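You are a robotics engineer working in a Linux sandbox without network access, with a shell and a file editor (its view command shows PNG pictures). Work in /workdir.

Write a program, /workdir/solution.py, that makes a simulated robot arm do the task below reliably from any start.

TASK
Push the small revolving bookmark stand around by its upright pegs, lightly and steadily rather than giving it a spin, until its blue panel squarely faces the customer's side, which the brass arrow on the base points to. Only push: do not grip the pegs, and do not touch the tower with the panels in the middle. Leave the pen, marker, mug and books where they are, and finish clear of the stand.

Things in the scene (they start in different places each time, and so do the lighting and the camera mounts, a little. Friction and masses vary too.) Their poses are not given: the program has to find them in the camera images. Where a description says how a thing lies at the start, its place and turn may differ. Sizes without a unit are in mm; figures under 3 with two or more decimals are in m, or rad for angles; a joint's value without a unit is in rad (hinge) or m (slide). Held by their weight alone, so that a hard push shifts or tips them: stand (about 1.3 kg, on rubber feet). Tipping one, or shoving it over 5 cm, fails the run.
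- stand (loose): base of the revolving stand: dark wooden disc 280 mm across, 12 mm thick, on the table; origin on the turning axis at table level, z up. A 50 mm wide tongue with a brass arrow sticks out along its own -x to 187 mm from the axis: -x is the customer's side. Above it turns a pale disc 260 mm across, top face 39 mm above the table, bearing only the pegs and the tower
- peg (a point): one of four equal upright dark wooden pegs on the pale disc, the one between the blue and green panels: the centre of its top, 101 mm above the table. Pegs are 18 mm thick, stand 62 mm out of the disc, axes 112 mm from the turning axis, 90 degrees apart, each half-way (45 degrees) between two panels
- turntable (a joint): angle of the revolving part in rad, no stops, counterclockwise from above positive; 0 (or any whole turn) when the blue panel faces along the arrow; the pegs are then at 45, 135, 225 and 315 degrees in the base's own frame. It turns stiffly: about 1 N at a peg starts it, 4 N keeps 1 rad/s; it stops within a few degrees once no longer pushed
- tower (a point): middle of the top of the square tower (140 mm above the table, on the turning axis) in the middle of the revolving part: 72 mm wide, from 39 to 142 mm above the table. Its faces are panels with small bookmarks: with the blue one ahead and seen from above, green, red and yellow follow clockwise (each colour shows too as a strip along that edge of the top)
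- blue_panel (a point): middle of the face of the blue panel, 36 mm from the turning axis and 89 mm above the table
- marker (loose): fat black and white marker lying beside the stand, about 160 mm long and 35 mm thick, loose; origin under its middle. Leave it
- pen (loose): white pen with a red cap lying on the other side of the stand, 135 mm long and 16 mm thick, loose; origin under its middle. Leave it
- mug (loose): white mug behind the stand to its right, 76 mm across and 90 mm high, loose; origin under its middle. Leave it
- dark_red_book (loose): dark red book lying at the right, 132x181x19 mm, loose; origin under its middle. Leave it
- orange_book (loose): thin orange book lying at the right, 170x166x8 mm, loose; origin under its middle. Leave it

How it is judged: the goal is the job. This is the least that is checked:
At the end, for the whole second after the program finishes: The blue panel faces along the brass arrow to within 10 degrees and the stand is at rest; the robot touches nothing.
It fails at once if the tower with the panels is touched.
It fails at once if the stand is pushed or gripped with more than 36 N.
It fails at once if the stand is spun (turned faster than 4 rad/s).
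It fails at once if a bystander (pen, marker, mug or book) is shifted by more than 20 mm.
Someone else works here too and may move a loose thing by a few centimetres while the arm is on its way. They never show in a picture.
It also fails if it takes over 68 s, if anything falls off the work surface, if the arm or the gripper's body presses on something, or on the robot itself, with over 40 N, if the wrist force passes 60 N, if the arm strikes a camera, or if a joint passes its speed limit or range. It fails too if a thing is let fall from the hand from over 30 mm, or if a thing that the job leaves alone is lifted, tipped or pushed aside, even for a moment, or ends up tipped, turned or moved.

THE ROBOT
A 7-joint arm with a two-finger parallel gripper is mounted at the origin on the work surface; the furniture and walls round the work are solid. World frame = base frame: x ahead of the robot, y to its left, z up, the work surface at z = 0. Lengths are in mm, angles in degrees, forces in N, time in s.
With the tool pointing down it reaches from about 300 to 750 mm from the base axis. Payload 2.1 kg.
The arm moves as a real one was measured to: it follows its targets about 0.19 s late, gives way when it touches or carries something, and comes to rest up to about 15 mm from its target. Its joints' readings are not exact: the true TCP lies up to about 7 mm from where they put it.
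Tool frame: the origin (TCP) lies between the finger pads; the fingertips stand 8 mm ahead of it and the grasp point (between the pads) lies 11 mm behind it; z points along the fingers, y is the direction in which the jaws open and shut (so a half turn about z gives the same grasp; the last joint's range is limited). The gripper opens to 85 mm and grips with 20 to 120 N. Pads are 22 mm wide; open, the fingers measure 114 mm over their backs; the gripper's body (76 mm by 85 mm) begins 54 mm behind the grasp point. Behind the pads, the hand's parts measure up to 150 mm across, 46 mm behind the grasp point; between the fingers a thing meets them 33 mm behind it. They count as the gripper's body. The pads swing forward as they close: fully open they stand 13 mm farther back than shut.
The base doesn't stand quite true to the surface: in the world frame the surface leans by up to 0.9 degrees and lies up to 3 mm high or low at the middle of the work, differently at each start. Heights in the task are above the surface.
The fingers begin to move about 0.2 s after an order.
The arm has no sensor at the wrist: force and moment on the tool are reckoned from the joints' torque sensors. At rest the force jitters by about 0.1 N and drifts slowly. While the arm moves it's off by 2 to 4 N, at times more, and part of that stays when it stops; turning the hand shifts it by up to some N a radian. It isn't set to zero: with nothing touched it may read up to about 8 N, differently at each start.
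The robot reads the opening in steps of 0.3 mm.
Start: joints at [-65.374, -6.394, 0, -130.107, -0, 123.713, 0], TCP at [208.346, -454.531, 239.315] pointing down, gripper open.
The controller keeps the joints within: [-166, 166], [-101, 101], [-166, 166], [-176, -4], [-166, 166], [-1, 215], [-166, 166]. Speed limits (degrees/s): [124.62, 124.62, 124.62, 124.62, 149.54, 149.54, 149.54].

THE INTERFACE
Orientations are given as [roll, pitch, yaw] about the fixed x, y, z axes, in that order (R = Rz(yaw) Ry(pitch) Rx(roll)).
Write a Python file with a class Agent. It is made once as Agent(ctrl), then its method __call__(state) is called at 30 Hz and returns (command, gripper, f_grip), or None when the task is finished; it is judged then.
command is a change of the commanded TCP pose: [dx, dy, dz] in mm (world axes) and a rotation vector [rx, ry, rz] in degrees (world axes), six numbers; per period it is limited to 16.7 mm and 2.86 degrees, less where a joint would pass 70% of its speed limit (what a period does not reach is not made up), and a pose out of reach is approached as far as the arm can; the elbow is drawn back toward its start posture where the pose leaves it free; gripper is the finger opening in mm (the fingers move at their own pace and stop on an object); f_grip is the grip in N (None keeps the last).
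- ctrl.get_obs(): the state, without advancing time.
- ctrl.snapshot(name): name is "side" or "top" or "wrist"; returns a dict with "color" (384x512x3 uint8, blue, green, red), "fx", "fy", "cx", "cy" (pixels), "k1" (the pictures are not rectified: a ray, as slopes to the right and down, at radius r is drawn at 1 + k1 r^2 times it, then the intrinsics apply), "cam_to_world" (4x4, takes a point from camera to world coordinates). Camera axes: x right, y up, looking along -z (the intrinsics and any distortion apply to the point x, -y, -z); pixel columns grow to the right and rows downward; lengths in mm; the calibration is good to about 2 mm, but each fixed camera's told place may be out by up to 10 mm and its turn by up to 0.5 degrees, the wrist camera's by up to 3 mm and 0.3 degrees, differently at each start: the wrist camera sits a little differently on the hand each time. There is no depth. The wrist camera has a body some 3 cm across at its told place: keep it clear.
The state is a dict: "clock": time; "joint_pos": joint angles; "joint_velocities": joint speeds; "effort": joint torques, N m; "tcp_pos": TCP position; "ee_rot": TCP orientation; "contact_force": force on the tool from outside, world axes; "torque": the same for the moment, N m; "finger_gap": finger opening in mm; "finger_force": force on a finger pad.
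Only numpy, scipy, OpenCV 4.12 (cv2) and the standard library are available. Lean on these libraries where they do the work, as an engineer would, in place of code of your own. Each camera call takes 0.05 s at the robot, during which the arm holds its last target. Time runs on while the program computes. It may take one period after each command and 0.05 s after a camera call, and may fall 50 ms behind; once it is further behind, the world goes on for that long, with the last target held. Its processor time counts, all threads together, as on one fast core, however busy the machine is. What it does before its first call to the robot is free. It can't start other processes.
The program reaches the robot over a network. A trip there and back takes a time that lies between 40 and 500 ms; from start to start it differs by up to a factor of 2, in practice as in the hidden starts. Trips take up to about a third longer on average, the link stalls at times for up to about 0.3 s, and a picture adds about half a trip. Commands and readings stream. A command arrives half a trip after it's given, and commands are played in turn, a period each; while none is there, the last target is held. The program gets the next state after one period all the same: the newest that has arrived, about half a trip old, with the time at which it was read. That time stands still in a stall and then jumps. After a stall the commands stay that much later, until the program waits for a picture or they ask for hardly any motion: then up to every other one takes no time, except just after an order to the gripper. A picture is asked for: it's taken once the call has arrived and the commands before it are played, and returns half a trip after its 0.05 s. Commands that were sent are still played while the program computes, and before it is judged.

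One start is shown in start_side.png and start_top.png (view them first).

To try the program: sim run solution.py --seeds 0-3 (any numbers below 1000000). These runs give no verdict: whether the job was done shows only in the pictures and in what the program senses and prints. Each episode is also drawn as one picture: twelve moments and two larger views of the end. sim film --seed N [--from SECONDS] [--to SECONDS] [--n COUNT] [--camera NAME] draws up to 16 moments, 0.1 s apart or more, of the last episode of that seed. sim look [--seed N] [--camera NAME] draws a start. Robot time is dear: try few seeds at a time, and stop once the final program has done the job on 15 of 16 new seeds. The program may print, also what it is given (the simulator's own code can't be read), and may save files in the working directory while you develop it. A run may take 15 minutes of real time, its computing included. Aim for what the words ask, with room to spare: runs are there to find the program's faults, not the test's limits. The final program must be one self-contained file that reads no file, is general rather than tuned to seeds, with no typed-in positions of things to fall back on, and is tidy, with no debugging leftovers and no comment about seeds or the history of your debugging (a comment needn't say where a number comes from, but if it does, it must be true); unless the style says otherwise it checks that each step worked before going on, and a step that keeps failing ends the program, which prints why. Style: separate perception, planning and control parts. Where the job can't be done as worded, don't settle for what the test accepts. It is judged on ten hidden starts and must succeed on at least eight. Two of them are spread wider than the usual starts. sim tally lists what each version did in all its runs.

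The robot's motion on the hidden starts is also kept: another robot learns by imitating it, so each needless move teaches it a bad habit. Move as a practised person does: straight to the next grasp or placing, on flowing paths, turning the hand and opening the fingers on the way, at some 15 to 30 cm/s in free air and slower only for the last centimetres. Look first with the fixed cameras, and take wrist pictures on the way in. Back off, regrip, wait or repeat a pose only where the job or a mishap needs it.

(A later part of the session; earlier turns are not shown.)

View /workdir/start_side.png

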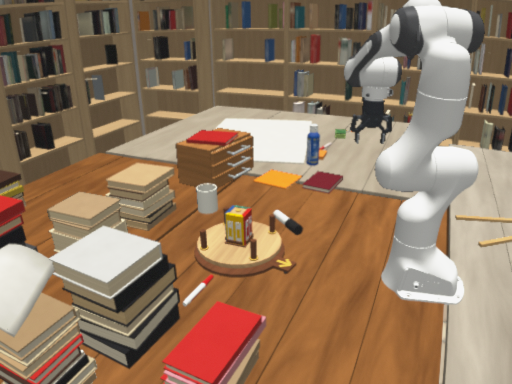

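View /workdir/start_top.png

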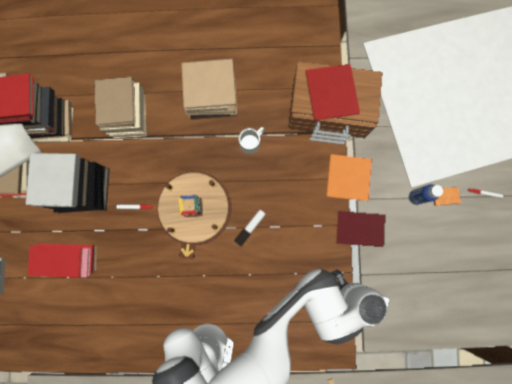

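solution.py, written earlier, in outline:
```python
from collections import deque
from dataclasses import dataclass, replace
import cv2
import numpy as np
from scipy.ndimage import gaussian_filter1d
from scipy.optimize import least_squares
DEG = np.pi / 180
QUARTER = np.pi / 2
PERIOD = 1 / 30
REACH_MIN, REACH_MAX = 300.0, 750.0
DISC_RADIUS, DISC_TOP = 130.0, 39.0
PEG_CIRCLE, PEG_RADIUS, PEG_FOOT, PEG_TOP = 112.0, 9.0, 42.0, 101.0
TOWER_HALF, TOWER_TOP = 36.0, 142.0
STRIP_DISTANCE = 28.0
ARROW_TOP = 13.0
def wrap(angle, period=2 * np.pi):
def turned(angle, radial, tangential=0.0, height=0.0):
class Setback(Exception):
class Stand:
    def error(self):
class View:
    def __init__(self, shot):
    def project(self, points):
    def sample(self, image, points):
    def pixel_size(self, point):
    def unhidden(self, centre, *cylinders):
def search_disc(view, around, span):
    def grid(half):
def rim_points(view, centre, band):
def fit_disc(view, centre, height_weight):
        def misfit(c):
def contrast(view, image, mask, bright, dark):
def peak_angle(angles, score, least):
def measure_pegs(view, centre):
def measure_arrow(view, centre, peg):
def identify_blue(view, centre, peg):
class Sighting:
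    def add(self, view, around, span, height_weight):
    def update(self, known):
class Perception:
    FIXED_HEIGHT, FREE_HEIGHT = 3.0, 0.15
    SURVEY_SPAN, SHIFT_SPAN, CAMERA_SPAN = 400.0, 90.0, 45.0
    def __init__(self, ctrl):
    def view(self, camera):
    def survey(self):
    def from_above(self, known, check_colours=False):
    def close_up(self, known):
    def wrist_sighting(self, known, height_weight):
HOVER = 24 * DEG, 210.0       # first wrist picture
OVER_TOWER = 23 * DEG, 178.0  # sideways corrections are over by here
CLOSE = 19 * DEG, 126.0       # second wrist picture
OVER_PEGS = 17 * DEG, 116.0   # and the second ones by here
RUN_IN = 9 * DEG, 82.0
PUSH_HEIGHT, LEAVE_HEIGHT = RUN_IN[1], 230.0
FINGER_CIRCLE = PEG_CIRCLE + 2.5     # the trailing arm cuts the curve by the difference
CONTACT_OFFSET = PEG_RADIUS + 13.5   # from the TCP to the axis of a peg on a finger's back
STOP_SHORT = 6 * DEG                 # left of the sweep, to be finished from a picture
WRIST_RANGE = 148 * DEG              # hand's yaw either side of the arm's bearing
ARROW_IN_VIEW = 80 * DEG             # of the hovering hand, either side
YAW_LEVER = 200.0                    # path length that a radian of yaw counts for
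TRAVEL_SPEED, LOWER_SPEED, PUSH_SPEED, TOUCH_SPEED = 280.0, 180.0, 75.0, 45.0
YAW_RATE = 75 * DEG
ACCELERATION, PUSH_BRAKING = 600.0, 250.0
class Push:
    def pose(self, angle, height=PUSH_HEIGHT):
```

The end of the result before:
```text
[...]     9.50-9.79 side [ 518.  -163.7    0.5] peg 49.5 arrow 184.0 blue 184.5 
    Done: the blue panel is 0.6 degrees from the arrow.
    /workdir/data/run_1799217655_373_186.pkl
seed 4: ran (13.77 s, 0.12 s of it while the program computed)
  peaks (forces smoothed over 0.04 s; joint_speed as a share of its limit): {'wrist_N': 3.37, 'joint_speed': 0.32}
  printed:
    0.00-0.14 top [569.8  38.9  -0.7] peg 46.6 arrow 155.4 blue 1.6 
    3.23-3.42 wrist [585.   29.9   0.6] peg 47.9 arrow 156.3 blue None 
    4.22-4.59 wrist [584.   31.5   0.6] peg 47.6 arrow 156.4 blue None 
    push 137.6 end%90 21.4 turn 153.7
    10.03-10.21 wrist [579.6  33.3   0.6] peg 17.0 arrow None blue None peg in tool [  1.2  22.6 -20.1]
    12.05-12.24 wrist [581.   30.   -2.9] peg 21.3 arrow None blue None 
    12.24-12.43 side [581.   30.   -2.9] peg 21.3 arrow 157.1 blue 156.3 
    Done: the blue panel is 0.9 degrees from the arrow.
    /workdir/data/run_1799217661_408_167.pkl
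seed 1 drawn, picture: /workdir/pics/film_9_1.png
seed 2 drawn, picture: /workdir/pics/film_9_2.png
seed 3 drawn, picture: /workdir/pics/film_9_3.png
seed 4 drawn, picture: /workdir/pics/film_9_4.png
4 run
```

```bash
cd /workdir; cat > dev/prof.py <<'E'
import sys,pickle,glob,numpy as np,cv2
fs=sorted(glob.glob('data/run*'))[-int(sys.argv[1]):]
im=np.full((200*len(fs),1400,3),255,'u1')
for k,f in enumerate(fs):
    L=pickle.load(open(f,'rb')); t=np.array([s[0]['clock'] for s in L['st']]); p=np.array([s[0]['tcp_pos'] for s in L['st']])
    tt=np.arange(0,t[-1],.1); q=np.column_stack([np.interp(tt,t,c) for c in p.T]); v=np.linalg.norm(np.diff(q,axis=0),axis=1)*10
    for y,col in((v,(0,0,200)),(q[1:,2],(200,0,0))):
        cv2.polylines(im,[np.c_[tt[1:]*90,200*k+195-y*.6].astype('i4')],False,col,1)
    for pc in L['pics']: cv2.line(im,(int(pc['t1']*90),200*k),(int(pc['t1']*90),200*k+195),(0,160,0))
    cv2.line(im,(0,200*k+195),(1400,200*k+195),(0,0,0))
cv2.imwrite('a.png',im)
E
python3 dev/prof.py 4
mkdir -p looks; for s in $(seq 100 147); do f=$(sim look --seed $s --camera top | awk '{print $2}'); mv $f looks/top_$s.png; done
cat > dev/looks.py <<'E'
import sys,pickle,glob,numpy as np,cv2
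sys.path.insert(0,'.')
import solution as S
shot=dict(pickle.load(open(sorted(glob.glob('data/run*'))[0],'rb'))['pics'][0]['shot'])
ims=[]
for f in sorted(glob.glob('looks/top*')):
    shot['color']=cv2.imread(f); v=S.View(shot); s=S.Sighting(); s.add(v,np.array([525.,0,0]),400,3)
    if s.arrow is None or s.blue is None: print(f,'FAIL',s); continue
    st=S.Stand(s.centre,s.arrow,s.blue); p=S.choose_push(st,np.array([208,-454,239,np.radians(-65.4)]))
    print(f[-7:-4],np.round(s.centre[:2]),round(np.degrees(s.arrow)),'err',round(np.degrees(st.error)),'push',round(np.degrees(p.start)),round(np.degrees(p.end)))
    g=np.arange(-200,200,2.); X,Y=np.meshgrid(g,-g)
    ims.append(v.sample(shot['color'],s.centre+S.turned(s.blue,X,Y,90.)))
    a=s.arrow-s.blue; cv2.circle(ims[-1],(int(100+95*np.cos(a)),int(100-95*np.sin(a))),3,(0,255,0),-1)
while len(ims)%8: ims.append(ims[0]*0)
cv2.imwrite('b.png',np.vstack([np.hstack(ims[i:i+8]) for i in range(0,len(ims),8)]))
E
python3 dev/looks.py
```

View /workdir/a.png

View /workdir/b.png

View /workdir/pics/film_9_4.png

```text
looks/top_100.png FAIL Sighting(centre=array([ 5.46697686e+02, -5.64639728e+01,  3.13544328e-01]), peg=np.float64(0.7442208635040132), arrow=np.float64(2.640007220780472), blue=None)
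101 [542. -29.] 182 err -130 push 177 47
102 [560. -10.] 168 err 135 push 169 303
103 [ 421. -157.] 199 err 92 push 151 244
104 [524.  -5.] 157 err -150 push 262 112
105 [613.   3.] 180 err -155 push 200 45
106 [480. -89.] 175 err 66 push 154 220
107 [509.   1.] 192 err -178 push 235 57
108 [593. -46.] 168 err -116 push 239 123
109 [550.  29.] 166 err 155 push 147 301
110 [ 497. -104.] 177 err -116 push 158 42
111 [465. -93.] 188 err 114 push 119 233
112 [528.  33.] 151 err -77 push 183 106
113 [569.  50.] 183 err -170 push 218 48
114 [477.   1.] 189 err 153 push 81 234
115 [567. -77.] 196 err -58 push 119 61
116 [556. 190.] 202 err 177 push 159 337
117 [483. -12.] 169 err 177 push 127 304
118 [542. -35.] 161 err 173 push 123 296
119 [484. -11.] 159 err 117 push 177 294
120 [ 468. -150.] 187 err 161 push 71 232
121 [459. -69.] 183 err 157 push 71 228
122 [550. -75.] 163 err 101 push 197 298
123 [ 462. -189.] 159 err -100 push 125 24
124 [552.  -1.] 193 err 142 push 96 238
125 [560. -20.] 159 err -82 push 196 114
126 [518. -22.] 206 err -88 push 159 71
127 [563. -54.] 202 err -135 push 202 67
128 [555.  11.] 174 err -77 push 206 129
129 [522. -79.] 199 err 112 push 132 244
130 [598. -99.] 174 err 118 push 191 309
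131 [597. -53.] 157 err -78 push 189 112
132 [510.   1.] 198 err 97 push 146 243
133 [517.  58.] 183 err 155 push 163 318
134 [ 470. -117.] 194 err -132 push 191 59
135 [534. -31.] 205 err -112 push 182 70
136 [504. -72.] 169 err 98 push 207 304
137 [582. -68.] 186 err -172 push 223 51
138 [494. -26.] 203 err 91 push 157 248
139 [488. -58.] 152 err 70 push 217 287
140 [477.  22.] 161 err 154 push 143 296
141 [494.  31.] 159 err 170 push 124 294
142 [495. -27.] 204 err 114 push 135 249
143 [582. 171.] 188 err 129 push 194 323
144 [ 516. -109.] 156 err -130 push 240 111
145 [475. -27.] 160 err 86 push 208 295
looks/top_146.png FAIL Sighting(centre=array([463.14512369, -58.69166118,  -0.47481214]), peg=np.float64(0.7803861724888438), arrow=np.float64(2.9726987031532466), blue=None)
147 [514. -15.] 182 err 112 push 205 317
```

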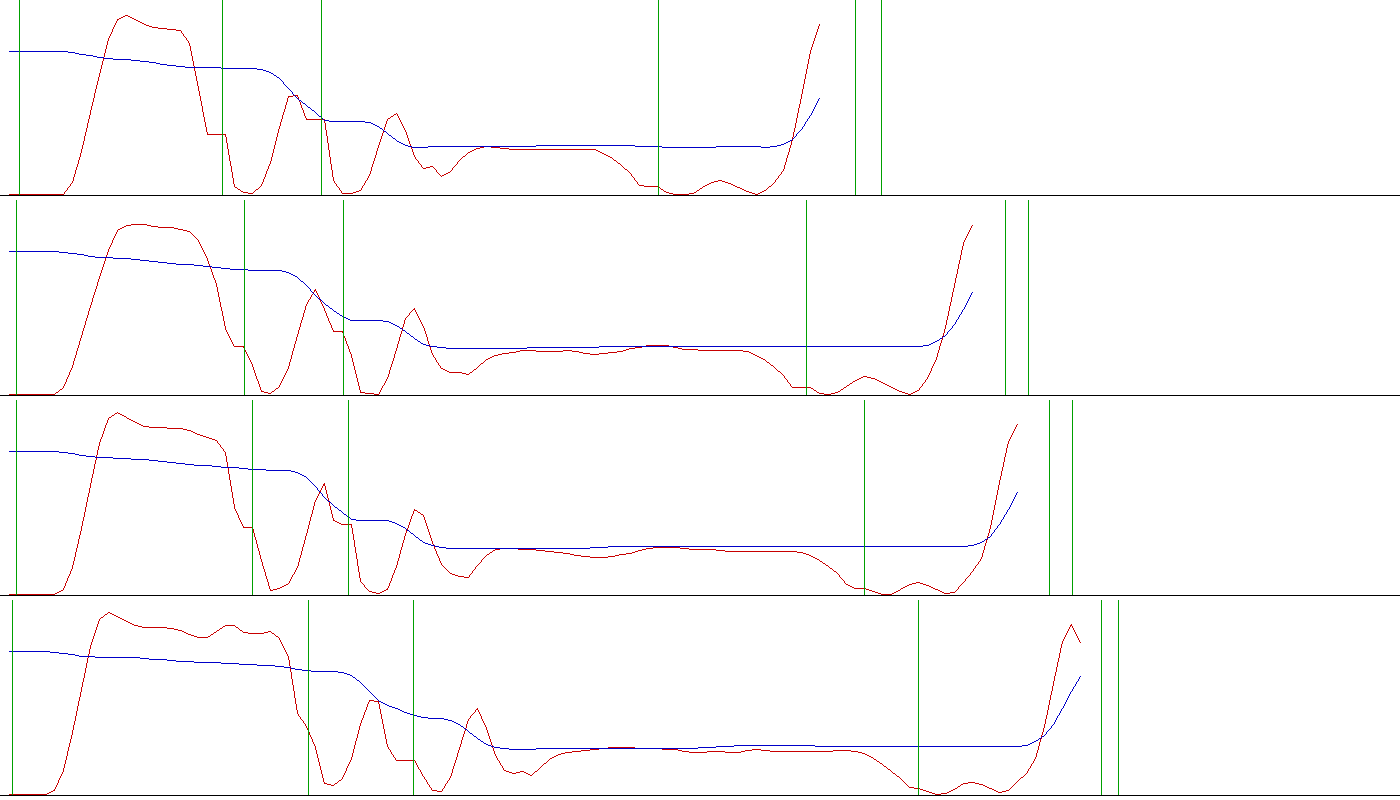

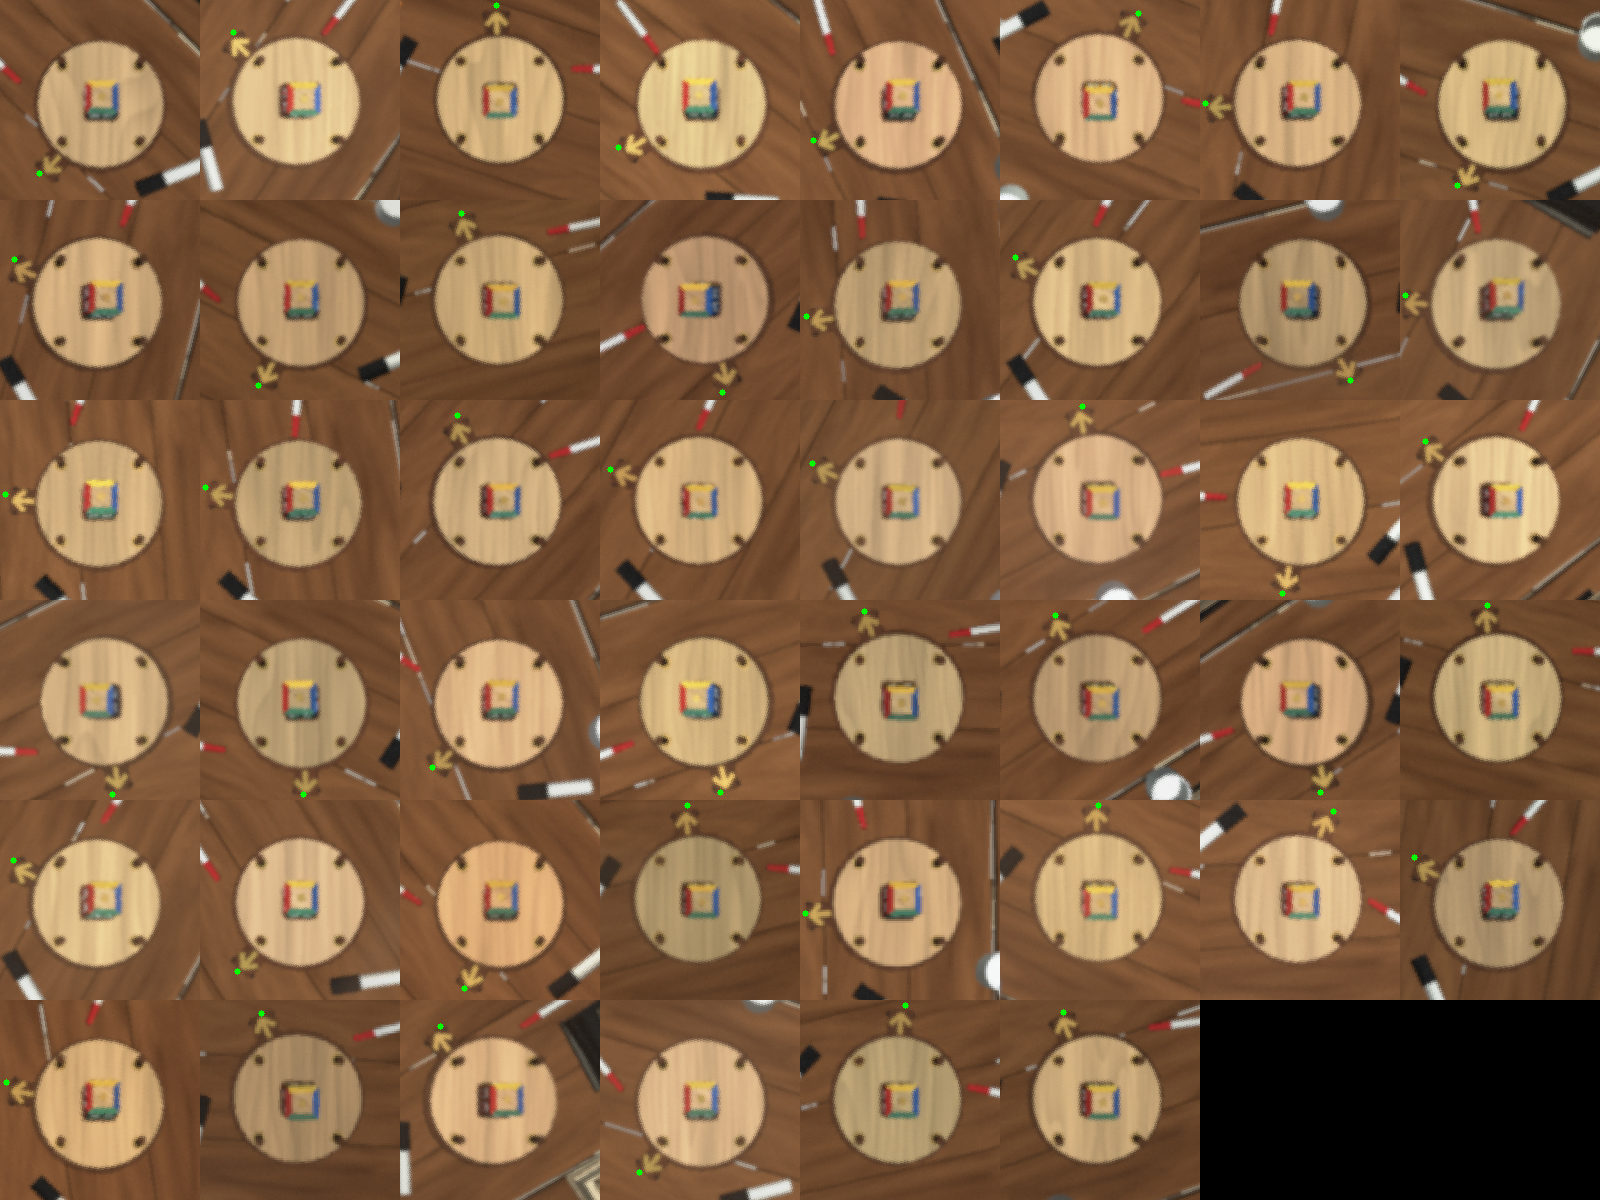

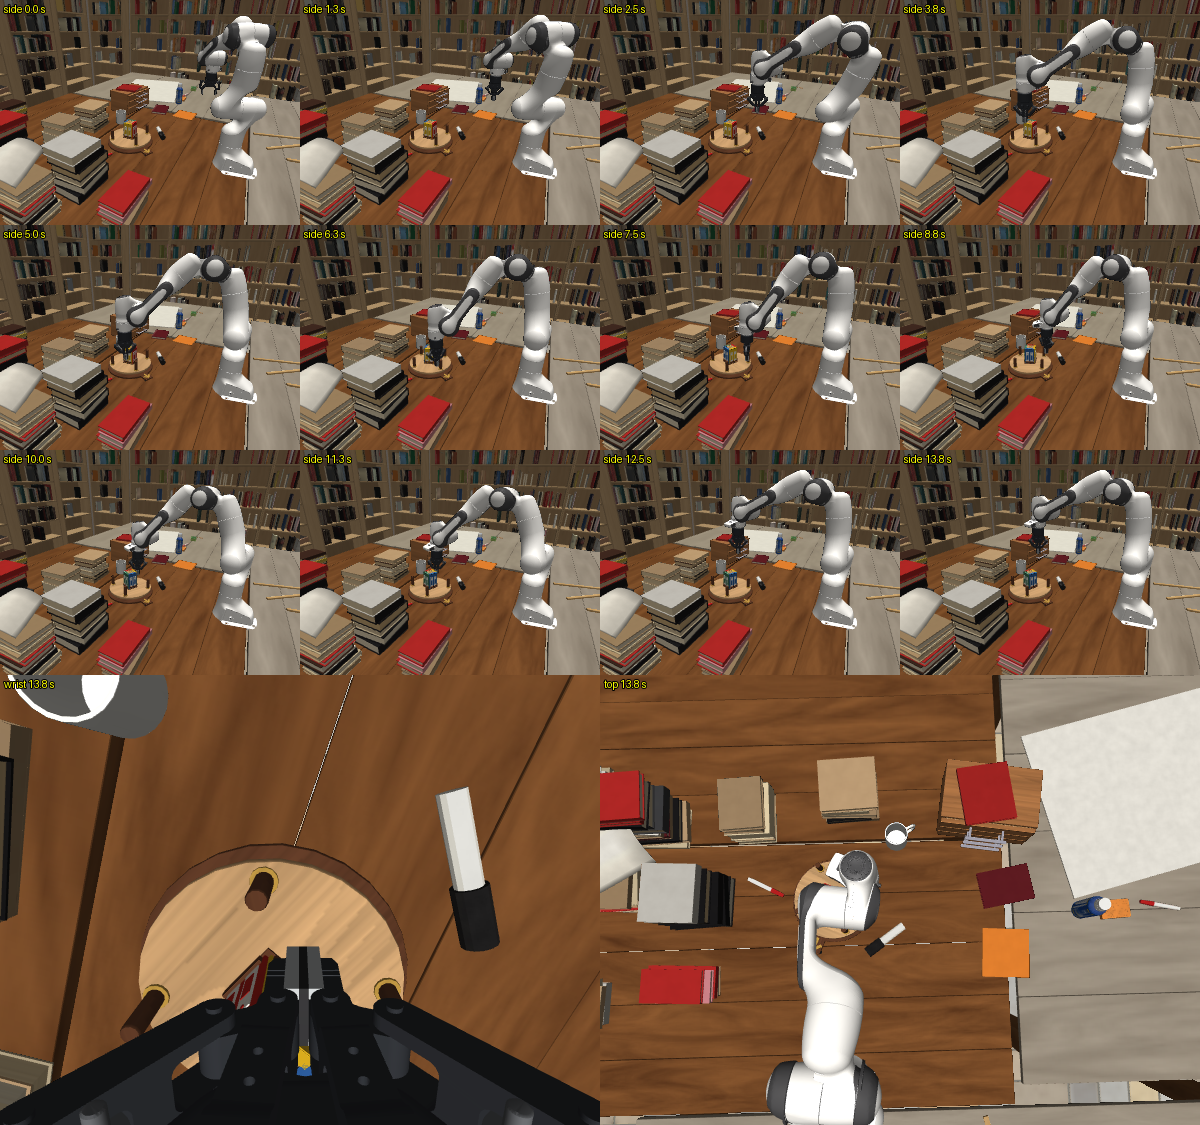

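```bash
cd /workdir; cat > dev/tri.py <<'E'
import sys,pickle,glob,numpy as np,cv2
sys.path.insert(0,'.')
import solution as S
log,pics=pickle.load(open(sorted(glob.glob('data/probe*'))[1],'rb'))
top,side=pics[0][1],pics[1][1]
a=cv2.resize(top['color'][30:290,0:400],None,fx=3,fy=3,interpolation=cv2.INTER_CUBIC)
b=cv2.resize(side['color'][110:370,0:400],None,fx=3,fy=3,interpolation=cv2.INTER_CUBIC)
cv2.imwrite('a.png',np.vstack([a,b]))
shot=dict(top); ims=[]
for s in (100,146):
    shot['color']=cv2.imread(f'looks/top_{s}.png'); v=S.View(shot); g=S.Sighting(); g.add(v,np.array([525.,0,0]),400,3)
    for side_ in g.peg+np.pi/4-np.pi/2*np.arange(4): print(s,v.sample(v.hsv,g.centre+S.turned(side_,28.,np.linspace(-18,18,7),142.)).tolist())
E
python3 dev/tri.py; for s in 116 143; do sim look --seed $s; done
```

View /workdir/a.png

```text
100 [[117, 39, 136], [118, 35, 132], [118, 37, 132], [118, 36, 133], [119, 38, 133], [112, 55, 145], [110, 57, 148]]
100 [[61, 58, 133], [60, 58, 132], [58, 57, 134], [58, 58, 133], [59, 58, 132], [59, 58, 132], [61, 53, 130]]
100 [[7, 170, 178], [4, 170, 179], [4, 167, 177], [4, 166, 177], [4, 167, 176], [4, 166, 175], [5, 163, 171]]
100 [[22, 153, 165], [22, 150, 175], [22, 151, 177], [22, 156, 175], [23, 157, 174], [23, 149, 175], [22, 149, 176]]
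146 [[13, 63, 171], [11, 67, 172], [12, 65, 173], [12, 66, 173], [13, 67, 172], [11, 57, 173], [10, 53, 173]]
146 [[27, 67, 137], [26, 60, 135], [24, 75, 142], [23, 75, 147], [24, 73, 144], [22, 80, 153], [26, 66, 155]]
146 [[3, 177, 170], [3, 179, 167], [3, 179, 165], [3, 175, 169], [3, 177, 170], [3, 179, 170], [4, 163, 155]]
146 [[20, 130, 171], [21, 163, 211], [21, 166, 216], [21, 169, 213], [20, 169, 213], [21, 160, 221], [20, 160, 221]]
picture: /workdir/pics/look_59.png
picture: /workdir/pics/look_60.png
```

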